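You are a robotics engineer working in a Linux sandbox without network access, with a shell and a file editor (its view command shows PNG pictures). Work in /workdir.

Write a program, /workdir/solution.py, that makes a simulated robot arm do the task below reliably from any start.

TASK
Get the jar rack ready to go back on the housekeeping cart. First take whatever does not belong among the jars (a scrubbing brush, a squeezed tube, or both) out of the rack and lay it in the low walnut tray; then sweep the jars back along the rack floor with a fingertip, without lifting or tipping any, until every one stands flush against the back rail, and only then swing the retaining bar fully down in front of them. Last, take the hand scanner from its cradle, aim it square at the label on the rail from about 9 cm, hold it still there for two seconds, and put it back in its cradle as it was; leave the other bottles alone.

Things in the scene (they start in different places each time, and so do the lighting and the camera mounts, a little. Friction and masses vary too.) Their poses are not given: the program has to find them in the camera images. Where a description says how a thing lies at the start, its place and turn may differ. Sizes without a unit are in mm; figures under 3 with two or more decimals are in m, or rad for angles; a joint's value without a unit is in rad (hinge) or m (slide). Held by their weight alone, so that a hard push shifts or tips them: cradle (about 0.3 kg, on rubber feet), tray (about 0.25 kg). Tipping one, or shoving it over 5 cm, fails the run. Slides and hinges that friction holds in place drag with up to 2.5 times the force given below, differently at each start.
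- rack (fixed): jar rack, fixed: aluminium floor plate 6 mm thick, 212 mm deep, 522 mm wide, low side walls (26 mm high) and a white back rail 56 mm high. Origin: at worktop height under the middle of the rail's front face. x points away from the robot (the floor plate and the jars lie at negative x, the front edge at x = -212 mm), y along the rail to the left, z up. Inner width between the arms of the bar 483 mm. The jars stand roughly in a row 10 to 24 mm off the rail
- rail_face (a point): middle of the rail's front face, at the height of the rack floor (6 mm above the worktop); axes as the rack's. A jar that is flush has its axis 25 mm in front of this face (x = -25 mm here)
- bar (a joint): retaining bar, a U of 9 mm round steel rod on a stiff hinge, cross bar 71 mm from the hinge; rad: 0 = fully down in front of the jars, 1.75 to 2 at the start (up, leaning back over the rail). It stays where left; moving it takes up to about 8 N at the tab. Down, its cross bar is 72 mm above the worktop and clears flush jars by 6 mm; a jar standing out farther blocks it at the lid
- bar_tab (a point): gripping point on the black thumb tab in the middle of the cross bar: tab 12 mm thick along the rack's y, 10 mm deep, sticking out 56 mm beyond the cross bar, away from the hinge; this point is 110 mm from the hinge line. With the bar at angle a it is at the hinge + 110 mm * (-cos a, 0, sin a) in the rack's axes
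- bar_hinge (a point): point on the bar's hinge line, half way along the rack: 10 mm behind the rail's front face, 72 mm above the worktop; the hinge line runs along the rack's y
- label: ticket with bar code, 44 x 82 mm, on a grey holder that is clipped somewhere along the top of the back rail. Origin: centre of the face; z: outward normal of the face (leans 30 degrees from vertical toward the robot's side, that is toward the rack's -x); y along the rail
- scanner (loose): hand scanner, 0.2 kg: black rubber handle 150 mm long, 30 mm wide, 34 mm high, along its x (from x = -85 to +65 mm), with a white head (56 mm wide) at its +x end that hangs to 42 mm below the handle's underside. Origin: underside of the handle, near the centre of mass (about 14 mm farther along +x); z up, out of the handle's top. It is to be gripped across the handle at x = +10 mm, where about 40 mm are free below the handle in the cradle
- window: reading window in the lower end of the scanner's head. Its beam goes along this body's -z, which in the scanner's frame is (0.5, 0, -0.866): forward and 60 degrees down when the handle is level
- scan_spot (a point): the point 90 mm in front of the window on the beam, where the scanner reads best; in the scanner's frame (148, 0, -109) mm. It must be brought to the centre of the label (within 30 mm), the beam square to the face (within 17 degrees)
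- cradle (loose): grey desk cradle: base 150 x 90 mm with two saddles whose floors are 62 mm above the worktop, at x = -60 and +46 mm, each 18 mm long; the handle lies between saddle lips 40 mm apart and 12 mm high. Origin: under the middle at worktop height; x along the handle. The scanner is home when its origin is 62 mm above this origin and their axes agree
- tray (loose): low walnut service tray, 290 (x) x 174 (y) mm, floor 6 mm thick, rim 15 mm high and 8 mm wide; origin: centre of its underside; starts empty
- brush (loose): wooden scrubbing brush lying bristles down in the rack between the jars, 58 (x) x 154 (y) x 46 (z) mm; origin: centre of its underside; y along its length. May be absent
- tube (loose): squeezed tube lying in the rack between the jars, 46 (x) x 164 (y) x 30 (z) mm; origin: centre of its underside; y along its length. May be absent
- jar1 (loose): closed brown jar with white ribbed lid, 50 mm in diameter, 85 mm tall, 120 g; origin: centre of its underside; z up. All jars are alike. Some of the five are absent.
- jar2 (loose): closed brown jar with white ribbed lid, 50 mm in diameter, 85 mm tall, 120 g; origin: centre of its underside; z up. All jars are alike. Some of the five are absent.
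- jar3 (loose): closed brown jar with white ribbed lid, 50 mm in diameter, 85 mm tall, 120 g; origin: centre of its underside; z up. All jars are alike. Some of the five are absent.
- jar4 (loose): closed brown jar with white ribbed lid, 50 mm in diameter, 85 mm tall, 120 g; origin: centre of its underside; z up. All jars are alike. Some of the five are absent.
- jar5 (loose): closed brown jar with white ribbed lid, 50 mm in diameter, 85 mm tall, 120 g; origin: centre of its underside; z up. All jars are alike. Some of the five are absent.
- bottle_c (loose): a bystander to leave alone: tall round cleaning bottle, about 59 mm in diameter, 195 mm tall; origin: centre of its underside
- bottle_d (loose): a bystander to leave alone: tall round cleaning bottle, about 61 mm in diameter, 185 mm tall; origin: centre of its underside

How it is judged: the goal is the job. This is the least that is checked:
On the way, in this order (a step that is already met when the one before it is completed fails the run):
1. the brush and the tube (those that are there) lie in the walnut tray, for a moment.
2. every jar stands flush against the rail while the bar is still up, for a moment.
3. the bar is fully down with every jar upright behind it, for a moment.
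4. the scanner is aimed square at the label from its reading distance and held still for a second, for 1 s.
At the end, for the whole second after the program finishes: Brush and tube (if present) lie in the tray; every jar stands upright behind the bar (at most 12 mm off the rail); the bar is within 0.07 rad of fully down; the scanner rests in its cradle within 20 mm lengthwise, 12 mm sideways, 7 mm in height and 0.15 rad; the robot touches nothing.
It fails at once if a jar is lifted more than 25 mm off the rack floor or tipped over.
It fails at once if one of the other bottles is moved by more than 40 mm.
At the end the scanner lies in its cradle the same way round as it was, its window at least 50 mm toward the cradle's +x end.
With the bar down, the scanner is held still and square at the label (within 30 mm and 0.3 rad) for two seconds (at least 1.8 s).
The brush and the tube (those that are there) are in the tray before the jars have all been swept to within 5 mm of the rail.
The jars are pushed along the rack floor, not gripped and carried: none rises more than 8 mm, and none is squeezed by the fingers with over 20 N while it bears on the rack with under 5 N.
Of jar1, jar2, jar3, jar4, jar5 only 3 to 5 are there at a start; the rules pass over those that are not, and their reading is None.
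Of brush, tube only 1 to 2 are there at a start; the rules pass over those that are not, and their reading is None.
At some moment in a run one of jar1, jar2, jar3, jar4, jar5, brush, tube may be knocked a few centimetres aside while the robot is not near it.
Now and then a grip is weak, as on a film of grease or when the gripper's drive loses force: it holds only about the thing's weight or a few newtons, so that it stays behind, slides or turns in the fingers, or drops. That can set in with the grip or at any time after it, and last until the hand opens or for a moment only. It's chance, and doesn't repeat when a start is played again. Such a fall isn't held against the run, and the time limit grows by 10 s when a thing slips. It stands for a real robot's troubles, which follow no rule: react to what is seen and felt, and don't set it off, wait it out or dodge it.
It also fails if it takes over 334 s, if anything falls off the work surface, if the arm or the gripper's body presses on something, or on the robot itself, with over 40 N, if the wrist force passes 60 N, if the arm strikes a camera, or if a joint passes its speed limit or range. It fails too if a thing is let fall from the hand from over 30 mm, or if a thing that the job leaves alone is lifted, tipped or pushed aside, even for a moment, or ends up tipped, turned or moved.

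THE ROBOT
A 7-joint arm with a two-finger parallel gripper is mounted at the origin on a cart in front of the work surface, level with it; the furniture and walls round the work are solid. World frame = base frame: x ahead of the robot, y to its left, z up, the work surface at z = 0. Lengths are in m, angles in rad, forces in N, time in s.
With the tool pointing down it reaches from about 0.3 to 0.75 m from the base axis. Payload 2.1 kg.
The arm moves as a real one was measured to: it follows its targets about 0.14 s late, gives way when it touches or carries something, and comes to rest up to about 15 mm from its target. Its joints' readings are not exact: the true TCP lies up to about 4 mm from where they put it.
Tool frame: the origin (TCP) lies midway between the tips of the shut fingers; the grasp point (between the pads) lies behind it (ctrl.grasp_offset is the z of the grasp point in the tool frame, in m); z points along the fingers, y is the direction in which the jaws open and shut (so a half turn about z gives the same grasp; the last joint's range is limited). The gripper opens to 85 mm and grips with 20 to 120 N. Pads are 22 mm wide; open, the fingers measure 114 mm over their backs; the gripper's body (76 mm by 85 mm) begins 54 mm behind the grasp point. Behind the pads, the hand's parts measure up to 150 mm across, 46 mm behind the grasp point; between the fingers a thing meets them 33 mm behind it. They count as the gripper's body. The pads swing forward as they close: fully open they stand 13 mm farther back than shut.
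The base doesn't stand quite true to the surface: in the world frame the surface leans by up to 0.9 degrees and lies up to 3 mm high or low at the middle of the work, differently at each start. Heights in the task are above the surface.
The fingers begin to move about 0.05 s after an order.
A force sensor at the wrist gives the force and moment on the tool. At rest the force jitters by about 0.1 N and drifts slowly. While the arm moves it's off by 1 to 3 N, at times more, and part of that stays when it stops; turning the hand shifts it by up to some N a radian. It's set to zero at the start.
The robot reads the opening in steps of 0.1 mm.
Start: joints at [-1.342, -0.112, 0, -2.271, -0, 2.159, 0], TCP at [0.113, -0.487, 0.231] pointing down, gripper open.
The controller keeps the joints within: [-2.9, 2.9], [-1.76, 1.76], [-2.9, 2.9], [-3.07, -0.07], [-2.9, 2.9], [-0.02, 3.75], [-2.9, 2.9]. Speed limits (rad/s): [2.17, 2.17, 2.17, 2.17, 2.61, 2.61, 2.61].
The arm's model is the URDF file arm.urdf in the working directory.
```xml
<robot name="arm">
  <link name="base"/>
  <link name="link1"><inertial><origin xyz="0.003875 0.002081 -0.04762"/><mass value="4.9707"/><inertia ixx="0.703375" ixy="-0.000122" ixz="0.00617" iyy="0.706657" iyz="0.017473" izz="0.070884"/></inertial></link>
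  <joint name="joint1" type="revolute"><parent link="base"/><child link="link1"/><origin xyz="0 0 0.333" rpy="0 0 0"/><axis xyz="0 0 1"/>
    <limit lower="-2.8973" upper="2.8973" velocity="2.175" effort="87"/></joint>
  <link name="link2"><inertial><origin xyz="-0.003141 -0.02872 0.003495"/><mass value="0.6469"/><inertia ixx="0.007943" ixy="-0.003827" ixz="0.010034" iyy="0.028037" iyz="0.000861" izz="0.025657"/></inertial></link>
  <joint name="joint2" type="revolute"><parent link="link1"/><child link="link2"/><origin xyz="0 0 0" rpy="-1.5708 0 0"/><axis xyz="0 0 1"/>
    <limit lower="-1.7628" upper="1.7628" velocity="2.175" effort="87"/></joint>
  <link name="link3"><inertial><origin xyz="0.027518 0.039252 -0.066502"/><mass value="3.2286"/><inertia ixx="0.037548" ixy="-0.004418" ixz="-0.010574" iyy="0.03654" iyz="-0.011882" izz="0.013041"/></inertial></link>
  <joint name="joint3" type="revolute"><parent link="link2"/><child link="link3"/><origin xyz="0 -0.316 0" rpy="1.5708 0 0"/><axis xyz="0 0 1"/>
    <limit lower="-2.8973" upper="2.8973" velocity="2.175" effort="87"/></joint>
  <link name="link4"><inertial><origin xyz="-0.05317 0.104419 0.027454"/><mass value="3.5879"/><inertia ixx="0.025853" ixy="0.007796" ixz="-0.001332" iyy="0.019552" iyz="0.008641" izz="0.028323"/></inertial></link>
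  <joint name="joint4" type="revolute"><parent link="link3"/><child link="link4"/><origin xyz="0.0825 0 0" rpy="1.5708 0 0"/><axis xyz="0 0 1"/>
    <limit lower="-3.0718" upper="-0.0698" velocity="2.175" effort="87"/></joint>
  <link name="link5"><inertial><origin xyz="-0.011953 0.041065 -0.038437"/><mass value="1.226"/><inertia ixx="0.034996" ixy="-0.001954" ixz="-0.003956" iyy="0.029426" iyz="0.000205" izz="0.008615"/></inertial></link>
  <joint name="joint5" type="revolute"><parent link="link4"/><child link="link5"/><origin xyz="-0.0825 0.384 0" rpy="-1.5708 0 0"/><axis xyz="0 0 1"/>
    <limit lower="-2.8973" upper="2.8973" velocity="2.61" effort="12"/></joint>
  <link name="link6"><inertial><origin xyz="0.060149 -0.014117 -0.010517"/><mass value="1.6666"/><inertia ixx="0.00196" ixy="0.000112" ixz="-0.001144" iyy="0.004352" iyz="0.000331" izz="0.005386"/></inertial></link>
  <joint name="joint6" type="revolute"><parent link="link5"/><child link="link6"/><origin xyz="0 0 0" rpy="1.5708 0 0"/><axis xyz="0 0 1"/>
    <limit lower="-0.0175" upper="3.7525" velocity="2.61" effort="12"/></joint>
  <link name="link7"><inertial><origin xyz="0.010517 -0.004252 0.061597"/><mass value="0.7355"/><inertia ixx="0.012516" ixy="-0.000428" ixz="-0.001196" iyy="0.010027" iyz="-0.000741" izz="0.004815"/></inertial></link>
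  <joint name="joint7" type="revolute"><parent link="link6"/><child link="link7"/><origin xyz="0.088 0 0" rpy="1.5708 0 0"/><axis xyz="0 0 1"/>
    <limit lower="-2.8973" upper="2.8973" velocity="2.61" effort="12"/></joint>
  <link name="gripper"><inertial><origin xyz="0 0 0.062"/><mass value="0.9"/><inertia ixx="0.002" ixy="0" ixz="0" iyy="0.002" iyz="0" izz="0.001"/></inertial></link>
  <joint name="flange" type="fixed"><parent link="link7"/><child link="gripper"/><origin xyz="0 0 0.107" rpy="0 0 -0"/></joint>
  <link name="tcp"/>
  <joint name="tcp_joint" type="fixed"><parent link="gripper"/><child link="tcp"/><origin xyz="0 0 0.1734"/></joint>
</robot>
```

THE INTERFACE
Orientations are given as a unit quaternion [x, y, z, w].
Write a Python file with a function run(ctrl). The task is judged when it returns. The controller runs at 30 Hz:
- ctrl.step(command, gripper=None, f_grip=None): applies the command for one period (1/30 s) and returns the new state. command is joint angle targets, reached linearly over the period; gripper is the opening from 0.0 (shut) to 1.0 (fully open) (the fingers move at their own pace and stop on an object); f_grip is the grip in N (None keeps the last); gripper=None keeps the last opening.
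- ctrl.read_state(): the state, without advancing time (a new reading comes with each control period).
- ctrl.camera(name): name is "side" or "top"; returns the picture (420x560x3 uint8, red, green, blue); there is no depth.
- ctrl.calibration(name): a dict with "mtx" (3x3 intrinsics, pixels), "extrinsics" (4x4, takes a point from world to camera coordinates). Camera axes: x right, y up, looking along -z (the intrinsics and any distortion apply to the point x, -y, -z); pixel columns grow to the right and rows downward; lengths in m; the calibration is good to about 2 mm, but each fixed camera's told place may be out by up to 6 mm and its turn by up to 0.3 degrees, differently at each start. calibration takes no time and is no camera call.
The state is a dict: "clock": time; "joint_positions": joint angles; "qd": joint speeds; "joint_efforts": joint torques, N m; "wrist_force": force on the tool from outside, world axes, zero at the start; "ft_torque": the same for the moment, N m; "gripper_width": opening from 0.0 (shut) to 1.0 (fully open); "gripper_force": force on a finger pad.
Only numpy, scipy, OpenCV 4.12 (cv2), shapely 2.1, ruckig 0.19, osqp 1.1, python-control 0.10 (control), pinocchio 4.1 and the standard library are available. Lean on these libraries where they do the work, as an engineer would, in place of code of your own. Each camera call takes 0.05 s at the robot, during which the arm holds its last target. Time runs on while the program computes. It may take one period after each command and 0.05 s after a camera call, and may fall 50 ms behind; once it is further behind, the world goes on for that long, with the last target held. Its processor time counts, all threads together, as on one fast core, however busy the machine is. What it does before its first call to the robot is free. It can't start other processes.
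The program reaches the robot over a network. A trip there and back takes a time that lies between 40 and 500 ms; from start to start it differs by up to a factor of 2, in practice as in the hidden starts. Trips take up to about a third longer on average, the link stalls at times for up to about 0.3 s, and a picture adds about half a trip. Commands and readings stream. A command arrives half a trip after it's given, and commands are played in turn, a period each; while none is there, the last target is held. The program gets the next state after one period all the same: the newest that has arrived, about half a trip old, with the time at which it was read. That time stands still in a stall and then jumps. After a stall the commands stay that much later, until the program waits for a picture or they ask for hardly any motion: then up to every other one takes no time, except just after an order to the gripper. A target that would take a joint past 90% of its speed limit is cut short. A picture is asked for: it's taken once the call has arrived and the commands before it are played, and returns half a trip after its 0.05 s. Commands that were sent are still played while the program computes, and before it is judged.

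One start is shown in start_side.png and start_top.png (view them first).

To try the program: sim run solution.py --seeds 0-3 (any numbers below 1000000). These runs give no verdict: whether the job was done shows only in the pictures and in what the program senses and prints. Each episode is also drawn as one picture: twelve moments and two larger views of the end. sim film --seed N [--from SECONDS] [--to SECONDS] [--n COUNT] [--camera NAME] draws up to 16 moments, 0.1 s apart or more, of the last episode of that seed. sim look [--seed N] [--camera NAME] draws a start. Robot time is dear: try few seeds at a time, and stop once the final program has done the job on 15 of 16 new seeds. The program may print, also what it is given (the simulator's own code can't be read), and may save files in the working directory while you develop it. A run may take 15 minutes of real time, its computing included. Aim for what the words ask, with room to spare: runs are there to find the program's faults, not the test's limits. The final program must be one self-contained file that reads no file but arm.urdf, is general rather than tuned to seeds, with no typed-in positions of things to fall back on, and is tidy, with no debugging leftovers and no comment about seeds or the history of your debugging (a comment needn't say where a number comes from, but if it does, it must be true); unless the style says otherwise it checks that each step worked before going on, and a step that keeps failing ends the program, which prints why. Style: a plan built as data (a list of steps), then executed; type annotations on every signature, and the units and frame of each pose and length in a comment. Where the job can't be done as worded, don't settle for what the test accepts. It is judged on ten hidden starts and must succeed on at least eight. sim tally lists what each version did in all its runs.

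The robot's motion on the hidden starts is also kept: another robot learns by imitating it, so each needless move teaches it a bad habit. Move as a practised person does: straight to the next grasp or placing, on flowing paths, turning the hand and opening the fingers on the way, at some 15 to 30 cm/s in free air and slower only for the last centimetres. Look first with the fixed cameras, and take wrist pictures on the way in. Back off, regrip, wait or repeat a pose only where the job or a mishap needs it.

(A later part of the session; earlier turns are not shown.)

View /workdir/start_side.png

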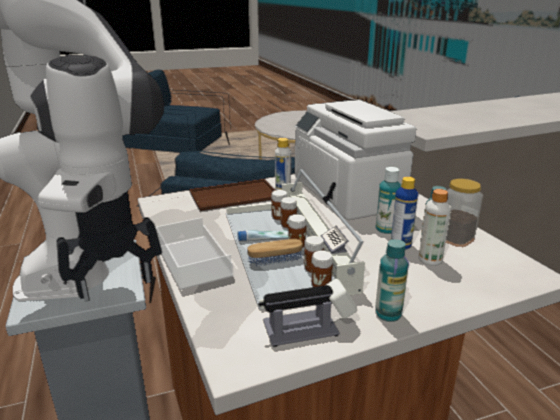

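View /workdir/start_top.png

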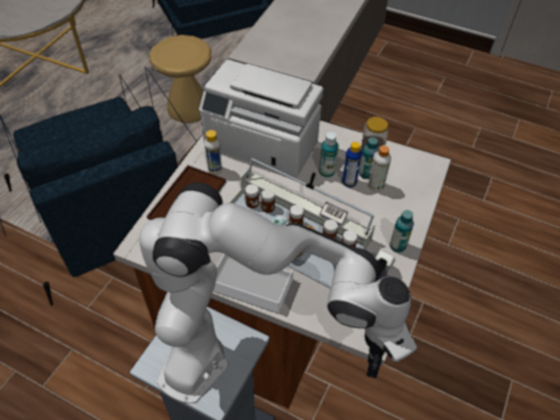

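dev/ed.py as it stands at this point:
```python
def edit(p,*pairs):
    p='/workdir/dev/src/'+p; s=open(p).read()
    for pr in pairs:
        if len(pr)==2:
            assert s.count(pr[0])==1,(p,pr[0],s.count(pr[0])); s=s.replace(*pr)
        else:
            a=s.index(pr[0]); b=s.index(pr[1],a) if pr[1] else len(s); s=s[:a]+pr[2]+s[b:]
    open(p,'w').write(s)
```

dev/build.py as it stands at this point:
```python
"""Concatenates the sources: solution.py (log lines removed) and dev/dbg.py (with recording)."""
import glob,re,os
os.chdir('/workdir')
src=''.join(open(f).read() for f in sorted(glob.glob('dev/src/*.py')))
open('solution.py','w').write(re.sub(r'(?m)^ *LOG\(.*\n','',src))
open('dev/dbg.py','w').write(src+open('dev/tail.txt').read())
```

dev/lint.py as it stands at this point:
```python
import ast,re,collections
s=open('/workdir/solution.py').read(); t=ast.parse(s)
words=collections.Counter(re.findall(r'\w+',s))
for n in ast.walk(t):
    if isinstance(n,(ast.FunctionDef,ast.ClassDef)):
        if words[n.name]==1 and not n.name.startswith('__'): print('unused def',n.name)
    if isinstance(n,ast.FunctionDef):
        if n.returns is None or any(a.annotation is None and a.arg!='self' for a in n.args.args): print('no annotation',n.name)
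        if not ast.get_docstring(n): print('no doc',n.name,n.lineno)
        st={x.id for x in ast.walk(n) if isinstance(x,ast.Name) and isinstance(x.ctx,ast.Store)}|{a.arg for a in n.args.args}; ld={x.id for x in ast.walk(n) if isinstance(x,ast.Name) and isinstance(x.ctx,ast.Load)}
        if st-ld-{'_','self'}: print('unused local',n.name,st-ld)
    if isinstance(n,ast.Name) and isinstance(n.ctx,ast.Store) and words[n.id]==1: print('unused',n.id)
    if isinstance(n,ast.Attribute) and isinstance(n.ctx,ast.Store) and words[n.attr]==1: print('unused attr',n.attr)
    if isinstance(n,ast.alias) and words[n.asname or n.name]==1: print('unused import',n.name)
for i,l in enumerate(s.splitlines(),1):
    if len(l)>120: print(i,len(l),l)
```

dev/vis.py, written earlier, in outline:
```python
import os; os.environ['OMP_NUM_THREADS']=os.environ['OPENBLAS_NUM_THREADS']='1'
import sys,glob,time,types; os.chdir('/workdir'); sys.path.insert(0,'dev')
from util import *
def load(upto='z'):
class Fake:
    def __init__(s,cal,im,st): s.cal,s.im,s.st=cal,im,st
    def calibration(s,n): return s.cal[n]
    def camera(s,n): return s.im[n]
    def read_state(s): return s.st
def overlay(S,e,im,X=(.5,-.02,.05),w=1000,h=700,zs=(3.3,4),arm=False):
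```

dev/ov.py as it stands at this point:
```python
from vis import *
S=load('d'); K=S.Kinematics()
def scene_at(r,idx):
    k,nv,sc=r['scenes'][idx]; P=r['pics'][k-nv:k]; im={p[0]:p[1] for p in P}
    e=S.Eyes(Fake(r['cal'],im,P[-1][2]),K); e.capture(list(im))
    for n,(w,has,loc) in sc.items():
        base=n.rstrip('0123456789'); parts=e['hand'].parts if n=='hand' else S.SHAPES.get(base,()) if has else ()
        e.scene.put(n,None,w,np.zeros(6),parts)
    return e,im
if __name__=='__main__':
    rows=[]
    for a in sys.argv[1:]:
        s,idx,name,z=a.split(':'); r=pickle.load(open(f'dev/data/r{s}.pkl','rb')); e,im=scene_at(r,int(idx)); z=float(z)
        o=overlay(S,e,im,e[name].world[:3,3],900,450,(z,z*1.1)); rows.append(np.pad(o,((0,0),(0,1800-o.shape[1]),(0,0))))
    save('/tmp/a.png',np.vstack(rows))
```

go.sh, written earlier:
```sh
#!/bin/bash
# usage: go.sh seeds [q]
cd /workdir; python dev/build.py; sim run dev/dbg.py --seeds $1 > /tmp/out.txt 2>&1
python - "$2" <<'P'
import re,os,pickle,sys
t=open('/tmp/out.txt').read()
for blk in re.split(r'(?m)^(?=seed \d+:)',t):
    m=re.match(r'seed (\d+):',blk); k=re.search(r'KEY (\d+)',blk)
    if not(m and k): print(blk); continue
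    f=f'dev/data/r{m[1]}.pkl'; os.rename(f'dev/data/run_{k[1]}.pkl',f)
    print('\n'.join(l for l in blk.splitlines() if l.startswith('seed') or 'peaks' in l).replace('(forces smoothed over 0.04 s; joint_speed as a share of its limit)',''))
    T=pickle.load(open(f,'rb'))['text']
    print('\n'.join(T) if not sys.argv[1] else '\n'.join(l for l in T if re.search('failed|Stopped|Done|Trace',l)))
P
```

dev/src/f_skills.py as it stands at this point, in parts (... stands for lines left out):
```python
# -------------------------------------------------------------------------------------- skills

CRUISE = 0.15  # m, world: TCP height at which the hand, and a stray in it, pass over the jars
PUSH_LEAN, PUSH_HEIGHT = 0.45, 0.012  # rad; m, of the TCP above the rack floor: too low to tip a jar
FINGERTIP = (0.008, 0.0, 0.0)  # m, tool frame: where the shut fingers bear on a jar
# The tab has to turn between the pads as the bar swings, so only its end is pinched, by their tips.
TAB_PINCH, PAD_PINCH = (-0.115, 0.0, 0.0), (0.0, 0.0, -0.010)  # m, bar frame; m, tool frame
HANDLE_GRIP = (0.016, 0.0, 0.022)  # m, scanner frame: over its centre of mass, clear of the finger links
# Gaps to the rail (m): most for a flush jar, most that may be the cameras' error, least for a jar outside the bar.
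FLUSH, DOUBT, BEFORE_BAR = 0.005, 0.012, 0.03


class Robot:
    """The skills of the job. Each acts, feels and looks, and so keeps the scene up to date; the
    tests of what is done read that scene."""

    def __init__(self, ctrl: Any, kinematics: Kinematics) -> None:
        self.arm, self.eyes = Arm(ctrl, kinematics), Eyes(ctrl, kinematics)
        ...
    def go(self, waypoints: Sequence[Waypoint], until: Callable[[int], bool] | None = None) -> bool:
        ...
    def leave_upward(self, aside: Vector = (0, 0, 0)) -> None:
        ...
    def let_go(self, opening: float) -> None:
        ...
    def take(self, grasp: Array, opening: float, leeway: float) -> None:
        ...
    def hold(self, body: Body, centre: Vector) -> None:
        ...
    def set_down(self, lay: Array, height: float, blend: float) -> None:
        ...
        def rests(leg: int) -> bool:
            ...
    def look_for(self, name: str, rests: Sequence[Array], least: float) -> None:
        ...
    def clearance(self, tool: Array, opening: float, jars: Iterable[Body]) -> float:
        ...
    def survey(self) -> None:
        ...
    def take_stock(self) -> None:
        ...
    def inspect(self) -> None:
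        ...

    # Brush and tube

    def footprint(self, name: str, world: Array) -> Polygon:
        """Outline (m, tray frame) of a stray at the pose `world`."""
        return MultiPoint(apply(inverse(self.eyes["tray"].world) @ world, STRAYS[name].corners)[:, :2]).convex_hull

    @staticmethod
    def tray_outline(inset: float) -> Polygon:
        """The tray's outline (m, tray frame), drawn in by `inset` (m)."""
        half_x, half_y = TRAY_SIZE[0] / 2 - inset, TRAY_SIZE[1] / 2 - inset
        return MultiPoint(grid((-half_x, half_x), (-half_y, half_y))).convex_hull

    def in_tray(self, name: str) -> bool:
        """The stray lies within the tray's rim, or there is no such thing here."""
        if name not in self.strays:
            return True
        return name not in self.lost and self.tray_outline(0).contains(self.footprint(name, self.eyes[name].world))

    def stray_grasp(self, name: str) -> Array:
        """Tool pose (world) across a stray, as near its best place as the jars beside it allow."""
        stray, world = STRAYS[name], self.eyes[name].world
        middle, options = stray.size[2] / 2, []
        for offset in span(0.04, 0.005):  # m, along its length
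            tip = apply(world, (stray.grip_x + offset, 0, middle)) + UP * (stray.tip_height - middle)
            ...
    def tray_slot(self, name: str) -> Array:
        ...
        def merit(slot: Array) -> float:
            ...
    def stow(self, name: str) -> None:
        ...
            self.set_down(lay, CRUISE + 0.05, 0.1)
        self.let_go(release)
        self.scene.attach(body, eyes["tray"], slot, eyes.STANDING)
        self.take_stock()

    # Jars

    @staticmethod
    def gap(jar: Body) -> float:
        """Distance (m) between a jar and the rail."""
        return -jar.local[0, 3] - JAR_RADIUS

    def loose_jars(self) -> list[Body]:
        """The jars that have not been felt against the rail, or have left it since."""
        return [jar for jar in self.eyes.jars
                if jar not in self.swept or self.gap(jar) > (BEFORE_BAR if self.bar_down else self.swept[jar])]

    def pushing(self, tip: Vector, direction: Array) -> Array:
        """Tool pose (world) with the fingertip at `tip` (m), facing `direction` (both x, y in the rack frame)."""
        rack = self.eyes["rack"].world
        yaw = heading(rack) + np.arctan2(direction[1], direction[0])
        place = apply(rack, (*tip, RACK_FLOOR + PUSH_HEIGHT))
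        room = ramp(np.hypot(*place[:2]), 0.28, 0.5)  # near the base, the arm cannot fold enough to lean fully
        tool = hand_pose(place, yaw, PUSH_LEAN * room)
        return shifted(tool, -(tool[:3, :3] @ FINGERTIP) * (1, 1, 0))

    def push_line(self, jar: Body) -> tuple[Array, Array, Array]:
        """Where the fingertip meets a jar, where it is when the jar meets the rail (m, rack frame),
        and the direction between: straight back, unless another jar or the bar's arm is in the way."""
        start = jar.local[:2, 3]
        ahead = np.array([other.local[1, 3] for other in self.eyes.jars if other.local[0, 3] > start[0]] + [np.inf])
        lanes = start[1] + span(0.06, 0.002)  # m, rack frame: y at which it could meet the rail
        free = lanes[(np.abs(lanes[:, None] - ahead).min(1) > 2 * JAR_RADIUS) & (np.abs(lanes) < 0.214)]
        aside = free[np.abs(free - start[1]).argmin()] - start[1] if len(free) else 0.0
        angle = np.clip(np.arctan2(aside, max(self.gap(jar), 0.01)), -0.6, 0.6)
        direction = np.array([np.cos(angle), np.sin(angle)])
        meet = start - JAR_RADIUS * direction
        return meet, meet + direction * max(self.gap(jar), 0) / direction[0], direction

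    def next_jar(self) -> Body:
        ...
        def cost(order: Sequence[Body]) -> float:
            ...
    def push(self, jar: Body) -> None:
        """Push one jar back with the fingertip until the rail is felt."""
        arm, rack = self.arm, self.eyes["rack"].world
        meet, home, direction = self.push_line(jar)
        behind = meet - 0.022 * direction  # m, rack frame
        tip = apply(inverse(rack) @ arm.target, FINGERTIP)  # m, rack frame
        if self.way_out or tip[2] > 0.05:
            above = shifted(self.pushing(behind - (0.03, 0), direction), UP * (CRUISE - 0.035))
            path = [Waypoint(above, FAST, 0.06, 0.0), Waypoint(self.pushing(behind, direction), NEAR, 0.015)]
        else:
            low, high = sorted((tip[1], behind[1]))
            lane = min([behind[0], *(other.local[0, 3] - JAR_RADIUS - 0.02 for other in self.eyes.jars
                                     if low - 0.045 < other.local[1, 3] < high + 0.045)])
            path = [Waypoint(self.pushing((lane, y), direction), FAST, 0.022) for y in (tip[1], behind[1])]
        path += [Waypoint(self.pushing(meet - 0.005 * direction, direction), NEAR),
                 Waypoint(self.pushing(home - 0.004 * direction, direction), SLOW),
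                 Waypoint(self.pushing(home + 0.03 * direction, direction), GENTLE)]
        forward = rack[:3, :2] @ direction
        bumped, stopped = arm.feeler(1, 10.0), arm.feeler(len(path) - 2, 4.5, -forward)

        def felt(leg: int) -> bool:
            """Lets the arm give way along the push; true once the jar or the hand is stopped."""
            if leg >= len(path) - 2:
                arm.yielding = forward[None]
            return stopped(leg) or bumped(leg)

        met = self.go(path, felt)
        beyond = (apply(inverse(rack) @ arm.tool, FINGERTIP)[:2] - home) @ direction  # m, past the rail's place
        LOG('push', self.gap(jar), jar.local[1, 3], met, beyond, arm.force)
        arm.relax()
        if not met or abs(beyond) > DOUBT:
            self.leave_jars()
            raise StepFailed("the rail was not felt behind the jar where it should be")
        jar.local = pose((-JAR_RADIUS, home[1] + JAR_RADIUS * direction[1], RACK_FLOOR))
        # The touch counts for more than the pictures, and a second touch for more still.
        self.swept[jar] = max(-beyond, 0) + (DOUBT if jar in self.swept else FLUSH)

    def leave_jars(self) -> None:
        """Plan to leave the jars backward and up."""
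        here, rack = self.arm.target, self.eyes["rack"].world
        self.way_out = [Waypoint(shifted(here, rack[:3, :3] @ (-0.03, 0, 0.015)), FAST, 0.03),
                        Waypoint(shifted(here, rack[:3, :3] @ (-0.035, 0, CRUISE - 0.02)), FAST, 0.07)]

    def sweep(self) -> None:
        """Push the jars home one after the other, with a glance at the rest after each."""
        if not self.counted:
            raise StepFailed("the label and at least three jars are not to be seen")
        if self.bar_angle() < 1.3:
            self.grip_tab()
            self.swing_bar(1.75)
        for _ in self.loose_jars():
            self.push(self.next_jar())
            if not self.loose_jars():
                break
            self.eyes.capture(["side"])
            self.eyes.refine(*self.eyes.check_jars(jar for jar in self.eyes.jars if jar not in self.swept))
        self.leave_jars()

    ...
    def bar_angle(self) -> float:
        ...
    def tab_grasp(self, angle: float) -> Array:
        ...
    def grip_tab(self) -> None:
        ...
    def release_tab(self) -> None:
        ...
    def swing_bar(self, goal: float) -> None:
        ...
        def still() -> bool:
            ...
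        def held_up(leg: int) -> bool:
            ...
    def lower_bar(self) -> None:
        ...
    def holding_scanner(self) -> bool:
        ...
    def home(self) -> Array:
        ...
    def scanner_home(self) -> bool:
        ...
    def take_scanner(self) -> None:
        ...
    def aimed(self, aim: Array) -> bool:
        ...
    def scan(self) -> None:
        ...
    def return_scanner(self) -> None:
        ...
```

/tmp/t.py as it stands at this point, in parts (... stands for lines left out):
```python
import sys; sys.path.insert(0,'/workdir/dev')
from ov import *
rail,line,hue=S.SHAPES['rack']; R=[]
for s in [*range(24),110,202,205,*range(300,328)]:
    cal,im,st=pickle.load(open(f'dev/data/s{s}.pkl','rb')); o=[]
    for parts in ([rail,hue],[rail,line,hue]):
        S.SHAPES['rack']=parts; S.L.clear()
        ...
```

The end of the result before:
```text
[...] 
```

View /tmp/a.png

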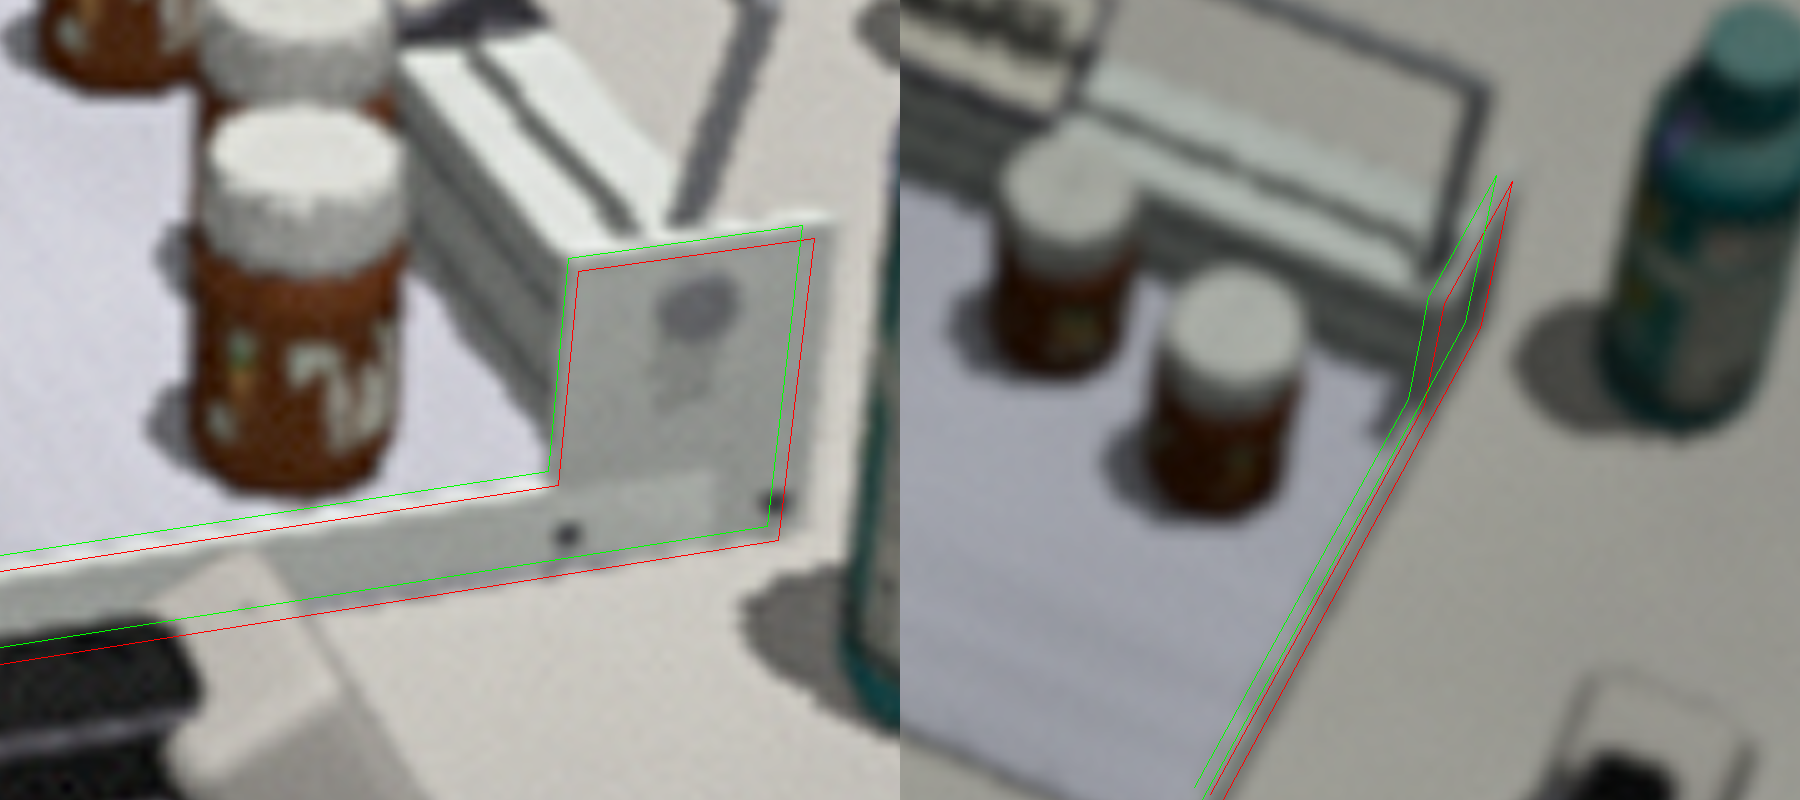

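```bash
cd /workdir/dev; python - <<'E'
from ed import edit
edit('f_skills.py',
("FLUSH, DOUBT, BEFORE_BAR = 0.005, 0.012, 0.03\n","FLUSH, DOUBT, BEFORE_BAR = 0.005, 0.012, 0.03\nBETWEEN_ARMS, BETWEEN_WALLS = 0.219, 0.234  # m, rack frame: greatest |y| of a jar, and of the low fingertip\n"),
("    def loose_jars(","    def pushing",
'''    @staticmethod
    def cornered(jar: Body) -> bool:
        """The jar stands so near a side wall that the bar's arm would come down on it."""
        return bool(abs(jar.local[1, 3]) > BETWEEN_ARMS)

    def loose_jars(self) -> list[Body]:
        """The jars that have not been felt against the rail, or have left their place since."""
        if self.bar_down:
            return [jar for jar in self.eyes.jars if self.gap(jar) > BEFORE_BAR]
        return [jar for jar in self.eyes.jars if self.gap(jar) > self.swept.get(jar, -np.inf) or self.cornered(jar)]

'''),
("""        angle = np.clip(np.arctan2(aside, max(self.gap(jar), 0.01)), -0.6, 0.6)
""","""        steepest = np.clip((BETWEEN_WALLS - abs(start[1])) / (2 * JAR_RADIUS), 0, 0.6)  # rad
        angle = np.clip(np.arctan2(aside, max(self.gap(jar), 0.01)), -steepest, steepest)
"""),
("    def leave_jars(self)",'''    def ease_inward(self, jar: Body) -> None:
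        """Reach over the side wall and nudge a cornered jar toward the middle of the rack."""
        arm, start = self.arm, jar.local[:2, 3]
        side = np.sign(start[1])
        direction = np.array([np.cos(0.7), -side * np.sin(0.7)])
        inward = abs(start[1]) - BETWEEN_ARMS + 0.014  # m
        move = np.array([np.clip(self.gap(jar), 0, inward), -side * inward])  # m, rack frame
        meet = start - JAR_RADIUS * direction  # m, rack frame
        above, behind, end = (shifted(self.pushing(tip, direction), UP * rise) for tip, rise in (
            (meet - (0.04, 0), CRUISE - 0.02), (meet - 0.015 * direction, OVER_WALL), (meet + move, OVER_WALL)))
        if not self.way_out and arm.target[2, 3] < 0.05:
            self.leave_jars()
        self.swept.pop(jar, None)
        path = [Waypoint(above, FAST, 0.05, 0.0), Waypoint(behind, NEAR / 2, 0.008), Waypoint(end, SLOW)]
        if self.go(path, arm.feeler(1, 10.0)):
            arm.relax()
            self.leave_jars()
            raise StepFailed("the jar would not come away from the side wall")
        jar.local = shifted(jar.local, (*move, 0))
        self.glance()

    def glance(self) -> None:
        """Look from the side at the jars that are still to be pushed."""
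        self.eyes.capture(["side"])
        self.eyes.refine(*self.eyes.check_jars(jar for jar in self.eyes.jars if jar not in self.swept))

    def leave_jars(self)'''),
("            self.push(self.next_jar())","        self.leave_jars()\n\n    # Bar",
'''            jar = self.next_jar()
            if self.cornered(jar):
                self.ease_inward(jar)
            self.push(jar)
            if not self.loose_jars():
                break
            self.glance()
'''),
("FINGERTIP = (0.008","OVER_WALL = 0.02  # m higher than that, the fingertip clears a side wall\nFINGERTIP = (0.008"))
E
cd ..; python dev/build.py; python dev/lint.py | grep -v 'no doc'; cat > /tmp/t.py <<'E'
import sys; sys.path.insert(0,'/workdir/dev')
from vis import *
S=load(); K=S.Kinematics()
cal,im,st=pickle.load(open('dev/data/s205.pkl','rb')); c=Fake(cal,im,st); c.grasp_offset=-.0185; R=S.Robot(c,K); R.survey(); W=R.eyes['rack'].world; jar=R.eyes.jars[0]
for y in (-.23,.23):
  for x in (-.025,-.06):
    jar.local=S.pose((x,y,.006)); d=np.array([np.cos(.7),-np.sign(y)*np.sin(.7)]); meet=jar.local[:2,3]-.025*d
    for tip in (meet-.015*d,meet):
        T=S.shifted(R.pushing(tip,d),S.UP*.02); P=S.apply(S.inverse(W)@T,S.hand_cloud(0.)); r=np.hypot(P[:,0]-x,P[:,1]-y)-.025; hi=(P[:,2]>.06)&(P[:,2]<.095)
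        pl=np.linalg.norm(np.maximum(np.abs(np.c_[P[:,0],np.abs(P[:,1]),P[:,2]]-(.0125,.258,.0425))-(.0325,.003,.0425),0),axis=1).min(); out=P[(np.abs(P[:,1])>.28)&(P[:,2]<.2)]
        print(y,x,'lowest',P[:,2].min().round(3),'upper gap to jar',r[hi].min().round(3),'plate',pl.round(3),'outside max x',out[:,0].max().round(3),'max|y|',np.abs(P[:,1]).max().round(3))
E
python /tmp/t.py; dev/go.sh 205 | cut -c1-800
```

```text
unused def run
unused import annotations
-0.23 -0.025 lowest 0.034 upper gap to jar 0.012 plate 0.029 outside max x -0.052 max|y| 0.296
-0.23 -0.025 lowest 0.034 upper gap to jar -0.002 plate 0.019 outside max x -0.049 max|y| 0.288
-0.23 -0.06 lowest 0.034 upper gap to jar 0.012 plate 0.064 outside max x -0.086 max|y| 0.296
-0.23 -0.06 lowest 0.034 upper gap to jar -0.003 plate 0.053 outside max x -0.084 max|y| 0.287
0.23 -0.025 lowest 0.033 upper gap to jar 0.014 plate 0.029 outside max x -0.051 max|y| 0.302
0.23 -0.025 lowest 0.033 upper gap to jar -0.0 plate 0.019 outside max x -0.044 max|y| 0.293
0.23 -0.06 lowest 0.033 upper gap to jar 0.014 plate 0.064 outside max x -0.086 max|y| 0.301
0.23 -0.06 lowest 0.033 upper gap to jar -0.0 plate 0.053 outside max x -0.079 max|y| 0.293

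seed 205: ran (62.69 s, 2.0 s of it while the program computed)
  peaks : {'wrist_N': 19.51, 'joint_speed': 0.53}
seed 205 drawn, picture: /workdir/pics/film_99_205.png
  0.0 s: find everything
        rack 0.788 0.290 | brush 0.737 | jar 0.727 | jar 0.675 | jar 0.496 | jar 0.462 | jar 0.223 | jar 0.261 | jar 0.233 | jar 0.210 | tube 0.661 | tray 0.416 | scanner 0.877
  0.0 s: lay the tube in the tray
        laid [0.0019 0.0017 0.0016] [-2.2689 -2.0144  5.2588] 0.034 | check tube 0.573 0.000 | check brush 0.990 0.000 | check jar2 0.696 0.000 | check jar3 0.647 0.000 | check jar0 0.776 0.000 | check jar1 0.839 0.000
  9.9 s: lay the brush in the tray
        laid [0.0013 0.0005 0.0005] [-1.2529 -1.1239  4.6206] 0.052 | check tube 0.633 0.000 | check brush 0.529 0.000 | jar 0.830 | jar 0.773 | jar 0.677 | jar 0.620 | label 0.934 0.104
 17.9 s: sweep the jars to the rail
        push 0.047 0.197 True 0.002 [-6.3901 -0.8645  6.0572] | check jar2 0.572 0.000 | check jar0 0.619 0.000 | check jar1 0.716 0.000 | push 0.022 -0.001 True 0.001 [-6.6673  0.438   6.0638] | check jar2 0.576 0.000 | check jar1 0.746 0.000 | push 0.010 -0.126 True 0.000 [-4.5143  0.0826  3.1704] | check jar2 0.552 0.000 | check jar2 0.294 0.306 | push 0.000 -0.205 True 0.004 [-4.9365  1.7586  2.7425]
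 32.2 s: swing the bar down
        check jar2 0.501 0.000 | check jar0 0.494 0.000 | check jar3 0.659 0.000 | check jar1 0.735 0.000 | gaps [-1.  -0.5  0.3 -1. ]
 35.5 s: sweep the jars to the rail
        check jar2 0.320 0.322 | push 0.000 -0.205 True 0.002 [-5.2927  1.7933  3.544 ]
 40.9 s: swing the bar down
        check jar2 0.624 0.000 | check jar0 0.504 0.000 | check jar3 0.660 0.000 | check jar1 0.760 0.000 | gaps [-1.  -0.6  0.  -1.1] | bar False -0.040 2.446 [-13.4583   0.3755  11.6296] 0.011
 46.7 s: take the scanner
 50.4 s: scan the label
        in hand 0.617 0.620 [-0.0176 -0.      0.0038] [-0.     -0.0045  0.    ] | aim [-0.0012 -0.003   0.0002] [-0.0023 -0.0041  0.0015] | in hand 0.632 0.632 [-0.0182 -0.      0.0037] [-0.     -0.0091  0.    ] | aim [-0.0002 -0.0015  0.0022] [-0.0022 -0.0144  0.0026]
 55.9 s: put the scanner back
        laid [ 0.0014 -0.0013 -0.0013] [-1.8139  2.3604  5.9958] 0.029
 59.8 s: look the job over
        check tube 0.616 0.000 | check brush 1.020 0.000 | check jar3 0.204 0.211 | check jar2 0.300 0.368 | check jar1 0.332 0.331 | check jar0 0.394 0.372 | scanner 0.888 0.887
Done: rack cleared, jars flush, bar down, label scanned, scanner back in its cradle.
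end
```

```bash
cd /workdir; cat > /tmp/t.py <<'E'
import sys; sys.path.insert(0,'/workdir/dev')
from ov import *
r=pickle.load(open('dev/data/r205.pkl','rb'))
for i,s in enumerate(r['scenes'][:12]):
    if 'rack' in s[2]: w=s[2]['rack'][0]; print(i,s[0],[(s[2][n][2][:2,3]*1e3).round(1).tolist() for n in s[2] if n.startswith('jar') and s[2][n][1]])
for q,w_,g,st in r['steps'][::2]:
    if 29.0<st['clock']<32.2: print(round(st['clock'],2),S.apply(S.inverse(w),K.tool(st['joint_positions'])[:3,3]).round(3),np.round(st['wrist_force'],1))
E
python /tmp/t.py; cd dev; python ov.py 205:6:jar2:8 205:7:jar2:8 205:8:jar2:8
```

View /tmp/a.png

```text
1 2 [[-70.5, 197.5], [-66.5, -211.5], [-47.3, -0.1], [-37.0, -125.6]]
2 4 [[-71.4, 196.8], [-64.6, -212.0], [-47.0, -1.5], [-35.8, -126.0]]
3 6 [[-47.7, -1.8], [-35.5, -126.1], [-31.3, -227.4], [-72.3, 196.5]]
4 7 [[-47.1, -1.2], [-35.0, -126.1], [-31.6, -227.1], [-25.0, 196.5]]
5 8 [[-25.0, -1.2], [-35.0, -125.9], [-31.6, -227.1], [-25.0, 196.5]]
6 9 [[-25.0, -1.3], [-25.0, -126.0], [-31.5, -227.4], [-25.0, 196.4]]
7 10 [[-25.1, -1.3], [-25.1, -125.9], [-25.0, -205.0], [-25.0, 196.5]]
8 12 [[-24.0, 0.7], [-24.5, -127.4], [-25.3, -220.9], [-24.0, 193.4]]
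9 13 [[-24.0, 0.7], [-24.5, -127.3], [-25.0, -205.0], [-24.0, 193.4]]
10 15 [[-24.0, 0.7], [-24.4, -127.2], [-25.0, -216.8], [-23.9, 193.4]]
11 17 [[-24.0, 0.7], [-24.3, -127.3], [-25.0, -216.8], [-23.8, 193.4]]
29.02 [-0.086 -0.253  0.105] [-0.4  1.6  0. ]
29.09 [-0.084 -0.253  0.1  ] [-0.3  0.6  0.4]
29.16 [-0.082 -0.254  0.094] [-0.4  0.4  0.2]
29.23 [-0.081 -0.255  0.088] [-0.1 -0.4 -0.1]
29.29 [-0.079 -0.256  0.083] [-0.5 -0.2 -0.2]
29.36 [-0.078 -0.256  0.077] [-0.  -0.   0.2]
29.43 [-0.076 -0.257  0.071] [-0.4 -0.1  1.5]
29.49 [-0.075 -0.258  0.065] [ 0.4  0.9 -0.2]
29.56 [-0.073 -0.258  0.06 ] [0.3 1.  0.2]
29.63 [-0.072 -0.259  0.053] [-0.6 -0.2  0.1]
29.69 [-0.07  -0.26   0.048] [-0.2 -0.2 -0.8]
29.76 [-0.069 -0.259  0.043] [-1.2 -0.9 -1. ]
29.83 [-0.066 -0.256  0.04 ] [-0.4 -0.7 -1.5]
29.89 [-0.064 -0.252  0.04 ] [-1.  -0.1 -0.8]
29.96 [-0.061 -0.248  0.04 ] [-0.  -0.1 -0.6]
30.02 [-0.059 -0.244  0.04 ] [-0.5 -0.1 -0.3]
30.09 [-0.057 -0.24   0.04 ] [-0.3 -0.2  0.1]
30.16 [-0.055 -0.236  0.04 ] [-10.1  -0.4   5.2]
30.23 [-0.055 -0.236  0.039] [-4.9 -0.8  2.8]
30.29 [-0.055 -0.236  0.039] [-5.4 -0.6  3.3]
30.36 [-0.055 -0.236  0.039] [-5.6 -0.6  3.8]
30.43 [-0.055 -0.236  0.039] [-5.6 -0.6  3.5]
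30.62 [-0.055 -0.236  0.039] [-6.3 -1.3  4.1]
30.69 [-0.055 -0.236  0.039] [-6.3 -1.6  4.1]
30.76 [-0.055 -0.236  0.039] [-6.4 -1.1  3.9]
30.82 [-0.055 -0.236  0.039] [-4.8 -2.5  4.4]
30.89 [-0.056 -0.235  0.039] [-4.3 -2.6  3.6]
30.96 [-0.056 -0.234  0.039] [ 0.1 -1.6  2.6]
31.02 [-0.057 -0.231  0.037] [ 0.7 -1.4  1.5]
31.09 [-0.059 -0.227  0.033] [ 1.5 -0.4  0. ]
31.16 [-0.062 -0.224  0.03 ] [ 0.8  0.3 -0.5]
31.23 [-0.066 -0.222  0.027] [0.1 0.1 0.3]
31.3 [-0.07  -0.221  0.024] [-0.5  1.   1.3]
31.36 [-0.073 -0.22   0.022] [0.9 0.2 0.4]
31.43 [-0.075 -0.219  0.02 ] [-0.3 -0.7  0.9]
31.49 [-0.076 -0.218  0.019] [-0.6 -1.1  0.8]
31.56 [-0.077 -0.214  0.018] [ 0.2 -0.7  0.9]
31.62 [-0.075 -0.208  0.018] [0.3 0.7 0.6]
31.69 [-0.072 -0.205  0.017] [-0.6  1.2 -0.7]
31.76 [-0.066 -0.204  0.017] [ 0.  -0.1  0.1]
31.82 [-0.062 -0.204  0.017] [ 0.4 -0.2  0.8]
31.89 [-0.058 -0.204  0.018] [-0.2 -0.1  0.5]
31.96 [-0.056 -0.205  0.018] [ 0.  -0.5 -0.1]
32.02 [-0.055 -0.206  0.018] [-2.1  1.   0.7]
32.09 [-0.054 -0.206  0.018] [-4.   1.5  2.5]
32.16 [-0.054 -0.206  0.018] [-6.1  2.1  3.9]
```

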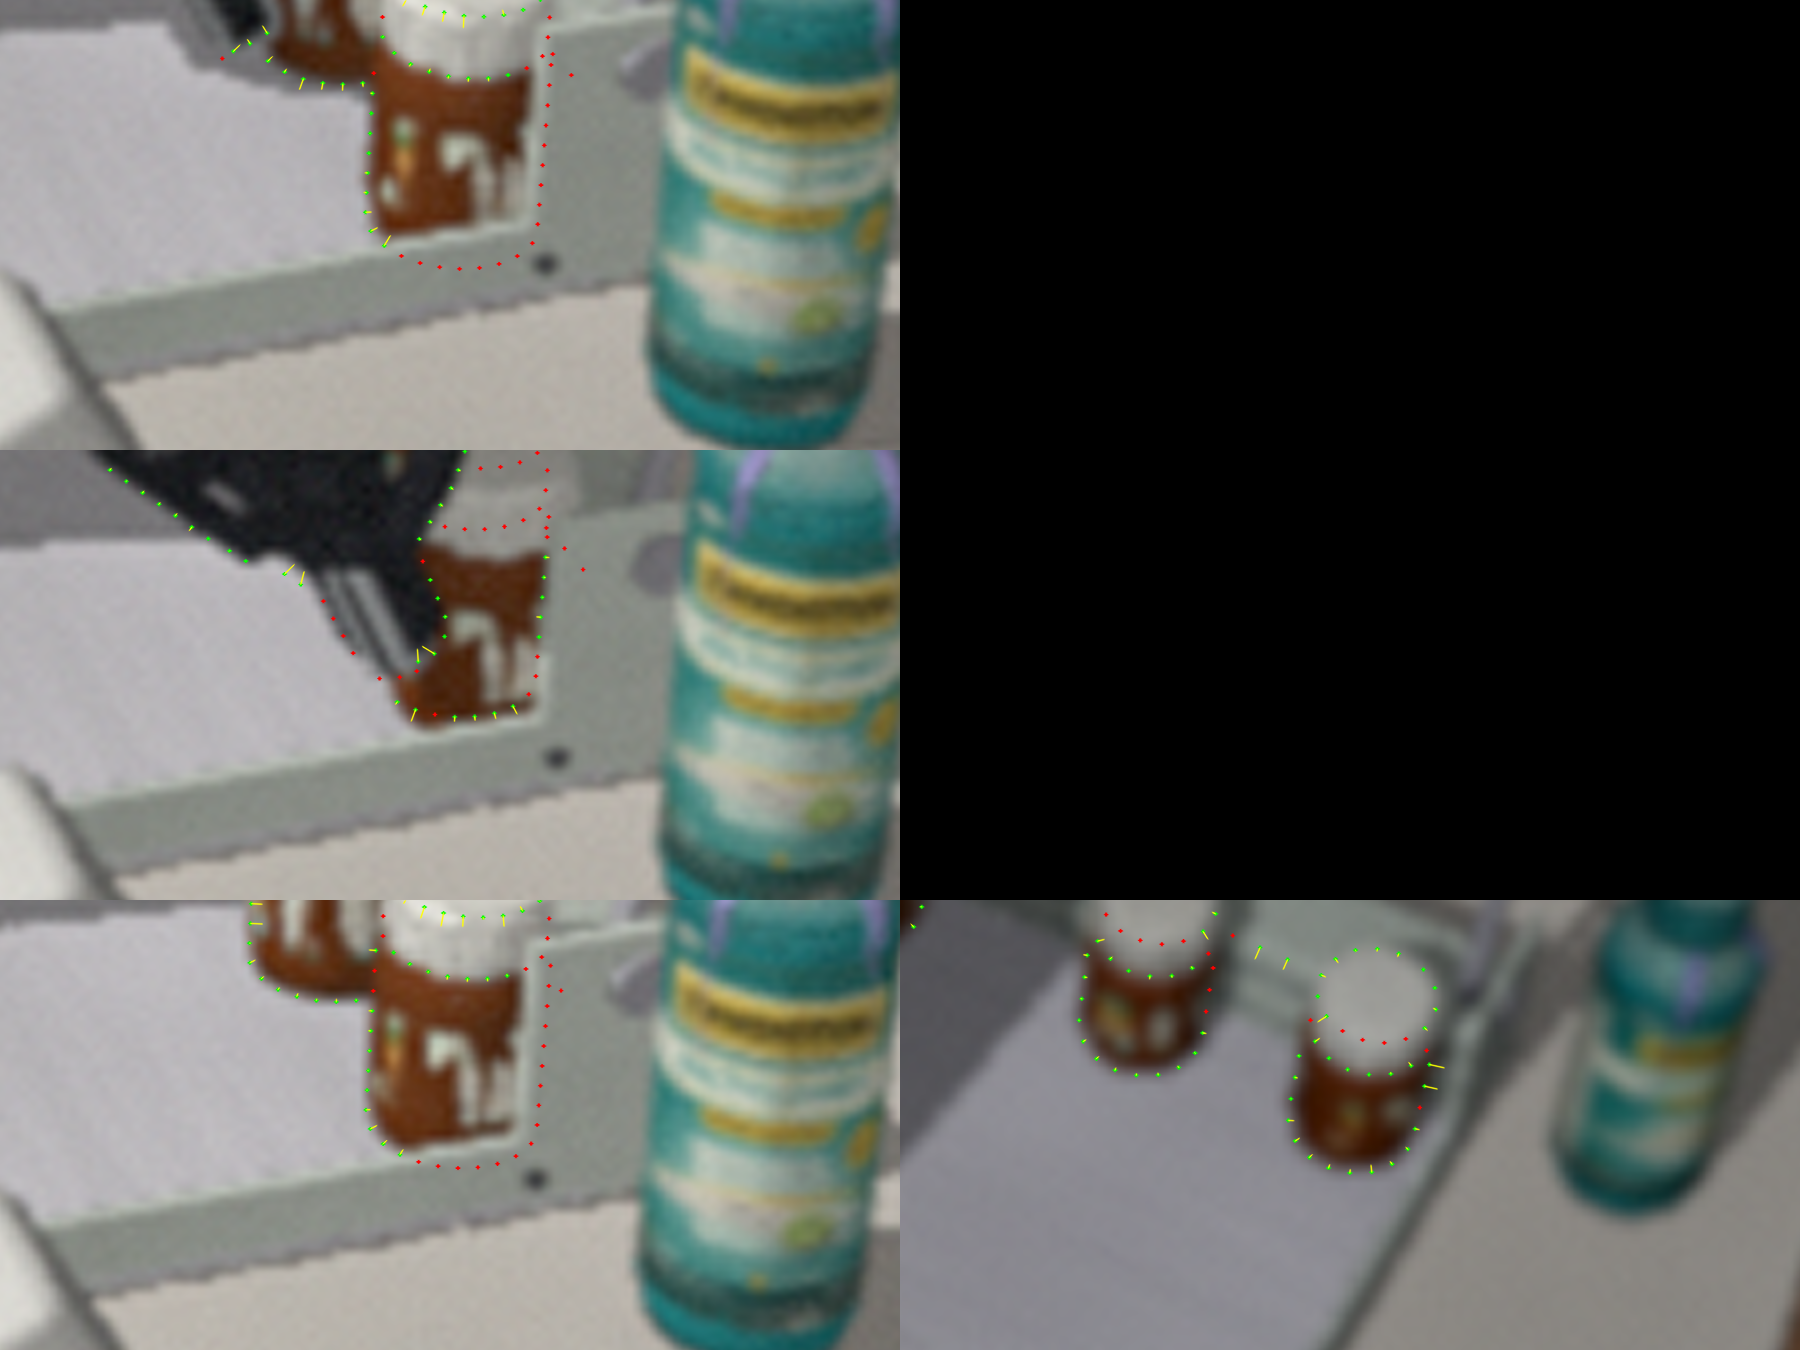

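```bash
cd /workdir; cat > /tmp/t.py <<'E'
import sys; sys.path.insert(0,'/workdir/dev')
from vis import *
S=load(); K=S.Kinematics()
C=np.vstack([(s*p.points+(1-s)*p.points[:,None]).reshape(-1,3) for p in S.hand_parts(0.) for s in (0,.1,.2,.3,.4,.5)]); C=np.unique(C.round(4),axis=0); C=C[C[:,2]>-.13]
for rack_y,side in((-.08,-1),(0.,1)):
 W=S.pose((.66,rack_y,0)); x,y=-.025,side*.23
 for lean in (.45,.62):
  for yaw in (0,.35,.7):
    for tx in (-.044,-.05):
        for ty in np.arange(.285,.22,-.001):
            T=S.hand_pose(S.apply(W,(tx,side*ty,.04)),-side*yaw,lean); P=S.apply(S.inverse(W)@T,C); P=P[P[:,2]<.2]; r=np.where(P[:,2]<.091,np.hypot(P[:,0]-x,P[:,1]-y)-.025,1)
            if r.min()<0: break
        c=P[r.argmin()]; up=r[P[:,2]>.062].min()
        pl=np.linalg.norm(np.maximum(np.abs(np.c_[P[:,0],np.abs(P[:,1]),P[:,2]]-(.0125,.258,.0425))-(.0325,.003,.0425),0),axis=1).min(); Q=P+(0,side*.012,0); bot=np.hypot(Q[:,0]-0.0,np.abs(Q[:,1])-.33).min()-.03
        print(side,lean,yaw,tx,f'dy {(ty-.23)*1e3:.0f} angle {np.arctan2(abs(c[1]-y),x-c[0]):.2f} h {c[2]*1e3:.0f} upper {up*1e3:.0f} plate {pl*1e3:.0f} bottle {bot*1e3:.0f} low {P[:,2].min()*1e3:.0f}')
E
python /tmp/t.py
```

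```text
-1 0.45 0 -0.044 dy 47 angle 0.27 h 80 upper -0 plate 16 bottle 19 low 34
-1 0.45 0 -0.05 dy 29 angle 0.30 h 80 upper -0 plate 20 bottle 36 low 34
-1 0.45 0.35 -0.044 dy 37 angle 0.48 h 77 upper -0 plate 14 bottle 20 low 35
-1 0.45 0.35 -0.05 dy 28 angle 0.78 h 41 upper 2 plate 18 bottle 29 low 35
-1 0.45 0.7 -0.044 dy 34 angle 0.75 h 80 upper -0 plate 12 bottle 20 low 36
-1 0.45 0.7 -0.05 dy 26 angle 0.58 h 84 upper -0 plate 18 bottle 30 low 36
-1 0.62 0 -0.044 dy 33 angle 0.97 h 42 upper 0 plate 15 bottle 30 low 33
-1 0.62 0 -0.05 dy 28 angle 0.65 h 42 upper 5 plate 21 bottle 38 low 33
-1 0.62 0.35 -0.044 dy 32 angle 1.05 h 41 upper 2 plate 13 bottle 32 low 33
-1 0.62 0.35 -0.05 dy 28 angle 0.76 h 41 upper 6 plate 19 bottle 39 low 33
-1 0.62 0.7 -0.044 dy 32 angle 0.92 h 38 upper 1 plate 13 bottle 32 low 34
-1 0.62 0.7 -0.05 dy 25 angle 0.70 h 41 upper 3 plate 19 bottle 41 low 34
1 0.45 0 -0.044 dy 38 angle 0.16 h 81 upper -0 plate 14 bottle 25 low 34
1 0.45 0 -0.05 dy 28 angle 0.68 h 43 upper 1 plate 20 bottle 36 low 34
1 0.45 0.35 -0.044 dy 33 angle 0.48 h 78 upper -0 plate 13 bottle 21 low 35
1 0.45 0.35 -0.05 dy 28 angle 0.78 h 41 upper 3 plate 18 bottle 29 low 35
1 0.45 0.7 -0.044 dy 32 angle 0.91 h 39 upper 0 plate 12 bottle 20 low 35
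1 0.45 0.7 -0.05 dy 25 angle 0.71 h 41 upper 1 plate 19 bottle 29 low 35
1 0.62 0 -0.044 dy 33 angle 0.96 h 43 upper 2 plate 15 bottle 30 low 33
1 0.62 0 -0.05 dy 27 angle 0.61 h 43 upper 6 plate 21 bottle 38 low 33
1 0.62 0.35 -0.044 dy 32 angle 1.04 h 41 upper 4 plate 13 bottle 32 low 33
1 0.62 0.35 -0.05 dy 27 angle 0.72 h 41 upper 8 plate 19 bottle 39 low 33
1 0.62 0.7 -0.044 dy 31 angle 0.88 h 39 upper 3 plate 13 bottle 32 low 34
1 0.62 0.7 -0.05 dy 25 angle 0.69 h 41 upper 5 plate 20 bottle 41 low 34
```

```bash
cd /workdir/dev; python - <<'E'
from ed import edit
edit('f_skills.py',
("    def ease_inward(","    def glance",
'''    def ease_inward(self, jar: Body) -> None:
        """Reach over the side wall and nudge a cornered jar toward the middle of the rack. The hand
        leans far back, so that only the fingertip touches the jar, nearly from the side."""
        arm, rack, (x, y) = self.arm, self.eyes["rack"].world, jar.local[:2, 3]
        side, inward = np.sign(y), abs(y) - BETWEEN_ARMS + 0.016  # m
        drift = np.clip(self.gap(jar), 0, 0.4 * inward)  # m, that the jar makes toward the rail meanwhile

        def beside(ahead: float, outward: float, height: float = OVER_WALL) -> Array:
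            """Tool pose (world) with the TCP this far from the jar's axis and above the worktop (m)."""
            tip = apply(rack, (x + ahead, y + side * outward, height))
            return hand_pose(tip, heading(rack) - 0.35 * side, 0.62 * ramp(np.hypot(*tip[:2]), 0.28, 0.58))

        if not self.way_out and arm.target[2, 3] < 0.05:
            self.leave_jars()
        self.swept.pop(jar, None)
        path = [Waypoint(beside(-0.065, 0.03, CRUISE), FAST, 0.05, 0.0), Waypoint(beside(-0.035, 0.044), NEAR, 0.01),
                Waypoint(beside(-0.02, 0.044), SLOW, 0.006),
                Waypoint(beside(drift - 0.02, 0.03 - inward), GENTLE, 0.002), Waypoint(beside(-0.065, -inward), NEAR)]
        if self.go(path, arm.feeler(1, 10.0)):
            arm.relax()
            self.leave_jars()
            raise StepFailed("the jar would not come away from the side wall")
        jar.local = shifted(jar.local, (drift, -side * inward, 0))
        self.glance()

'''),
("OVER_WALL = 0.02  # m higher than that, the fingertip clears a side wall\n","OVER_WALL = 0.039  # m, rack frame: TCP height at which the fingertip clears a side wall\n"))
E
cd ..; python dev/build.py; python dev/lint.py | grep -v 'no doc'; cat > /tmp/t.py <<'E'
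import sys; sys.path.insert(0,'/workdir/dev')
from vis import *
S=load(); K=S.Kinematics(); q0=np.array([0,.2,0,-2.3,0,2.6,0])
for rx in (.61,.68):
 for ry in (-.1,.02):
  for side in(-1,1):
   o=[]
   for x in (-.045,-.09,-.15):
    tip=np.array([rx+x,ry+side*.25,.039]); T=S.hand_pose(tip,-.35*side,.62*S.ramp(np.hypot(*tip[:2]),.28,.58)); q=q0.copy(); q[0]=np.arctan2(tip[1],tip[0]); q=K.solve(T,q,20); o.append(q[[3,5,6]].round(2))
   print(rx,ry,side,*o)
E
python /tmp/t.py; dev/go.sh 205 | cut -c1-800 | sed -n '1,4p;11,30p'; python - <<'E'
import pickle
r=pickle.load(open('/workdir/dev/data/r205.pkl','rb'))
for i,s in enumerate(r['scenes'][6:10]): print([(s[2][n][2][:2,3]*1e3).round(1).tolist() for n in s[2] if n.startswith('jar') and s[2][n][1]])
E
```

```text
unused def run
unused import annotations
0.61 -0.1 -1 [-2.28  3.46 -1.  ] [-2.41  3.53 -1.04] [-2.56  3.61 -1.09]
0.61 -0.1 1 [-2.55  3.61  0.71] [-2.65  3.54  0.71] [-2.77  3.4   0.71]
0.61 0.02 -1 [-2.46  3.56 -0.84] [-2.59  3.59 -0.86] [-2.71  3.48 -0.87]
0.61 0.02 1 [-2.41  3.53  0.9 ] [-2.54  3.61  0.93] [-2.67  3.52  0.95]
0.68 -0.1 -1 [-2.06  3.34 -0.95] [-2.21  3.42 -0.98] [-2.38  3.51 -1.03]
0.68 -0.1 1 [-2.32  3.48  0.68] [-2.47  3.56  0.7 ] [-2.63  3.56  0.71]
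0.68 0.02 -1 [-2.25  3.44 -0.8 ] [-2.39  3.52 -0.82] [-2.57  3.61 -0.86]
0.68 0.02 1 [-2.19  3.41  0.85] [-2.34  3.49  0.88] [-2.51  3.59  0.92]

seed 205: ran (55.14 s, 2.03 s of it while the program computed)
  peaks : {'wrist_N': 23.89, 'joint_speed': 0.45}
seed 205 drawn, picture: /workdir/pics/film_100_205.png
 17.6 s: sweep the jars to the rail
        push 0.047 0.197 True 0.002 [-6.8042 -0.4395  5.138 ] | check jar2 0.571 0.000 | check jar1 0.624 0.000 | check jar0 0.712 0.000 | push 0.010 -0.126 True 0.000 [-5.3774  0.854   4.0937] | check jar1 0.251 0.254 | check jar2 0.559 0.000 | check jar1 0.464 0.000 | check jar2 0.561 0.000 | push 0.000 -0.207 True 0.001 [-4.4852  1.0758  4.0385] | check jar1 0.185 0.224 | push 0.021 0.000 True 0.001 [-5.9054 -0.3004  5.3331]
 33.2 s: swing the bar down
        check jar1 0.507 0.000 | check jar3 0.664 0.000 | check jar0 0.717 0.000 | check jar2 0.766 0.000 | gaps [-0.6 -1.2 -0.3 -1.3] | bar False -0.040 2.381 [-13.6642   0.2957  11.6786] 0.012
 39.0 s: take the scanner
 42.5 s: scan the label
        in hand 0.634 0.634 [-0.0179 -0.      0.0036] [-0.     -0.0041 -0.    ] | aim [-0.0015 -0.0029  0.0002] [-0.0029 -0.004   0.0022] | in hand 0.640 0.640 [-0.0185 -0.      0.0036] [-0.     -0.0042 -0.    ] | aim [-0.0012 -0.0018  0.0015] [-0.0024 -0.0092  0.0024]
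 47.9 s: put the scanner back
        laid [-0.0008 -0.0002 -0.0011] [-1.2686  1.8379  5.4377] 0.029
 52.0 s: look the job over
        check tube 0.616 0.000 | check brush 1.020 0.000 | check jar3 0.204 0.211 | check jar0 0.313 0.313 | check jar2 0.365 0.364 | check jar1 0.392 0.407 | scanner 0.854 0.852
Done: rack cleared, jars flush, bar down, label scanned, scanner back in its cradle.
end
[[-25.0, -126.2], [-45.9, 0.2], [-25.4, -207.3], [-25.0, 196.5]]
[[-25.0, -126.2], [-45.9, 0.2], [-25.0, -207.3], [-25.0, 196.5]]
[[-24.4, -127.0], [-23.8, 2.0], [-24.7, -207.4], [-23.7, 193.6]]
[[-24.4, -127.0], [-23.8, 2.0], [-24.7, -207.4], [-23.7, 193.7]]
```

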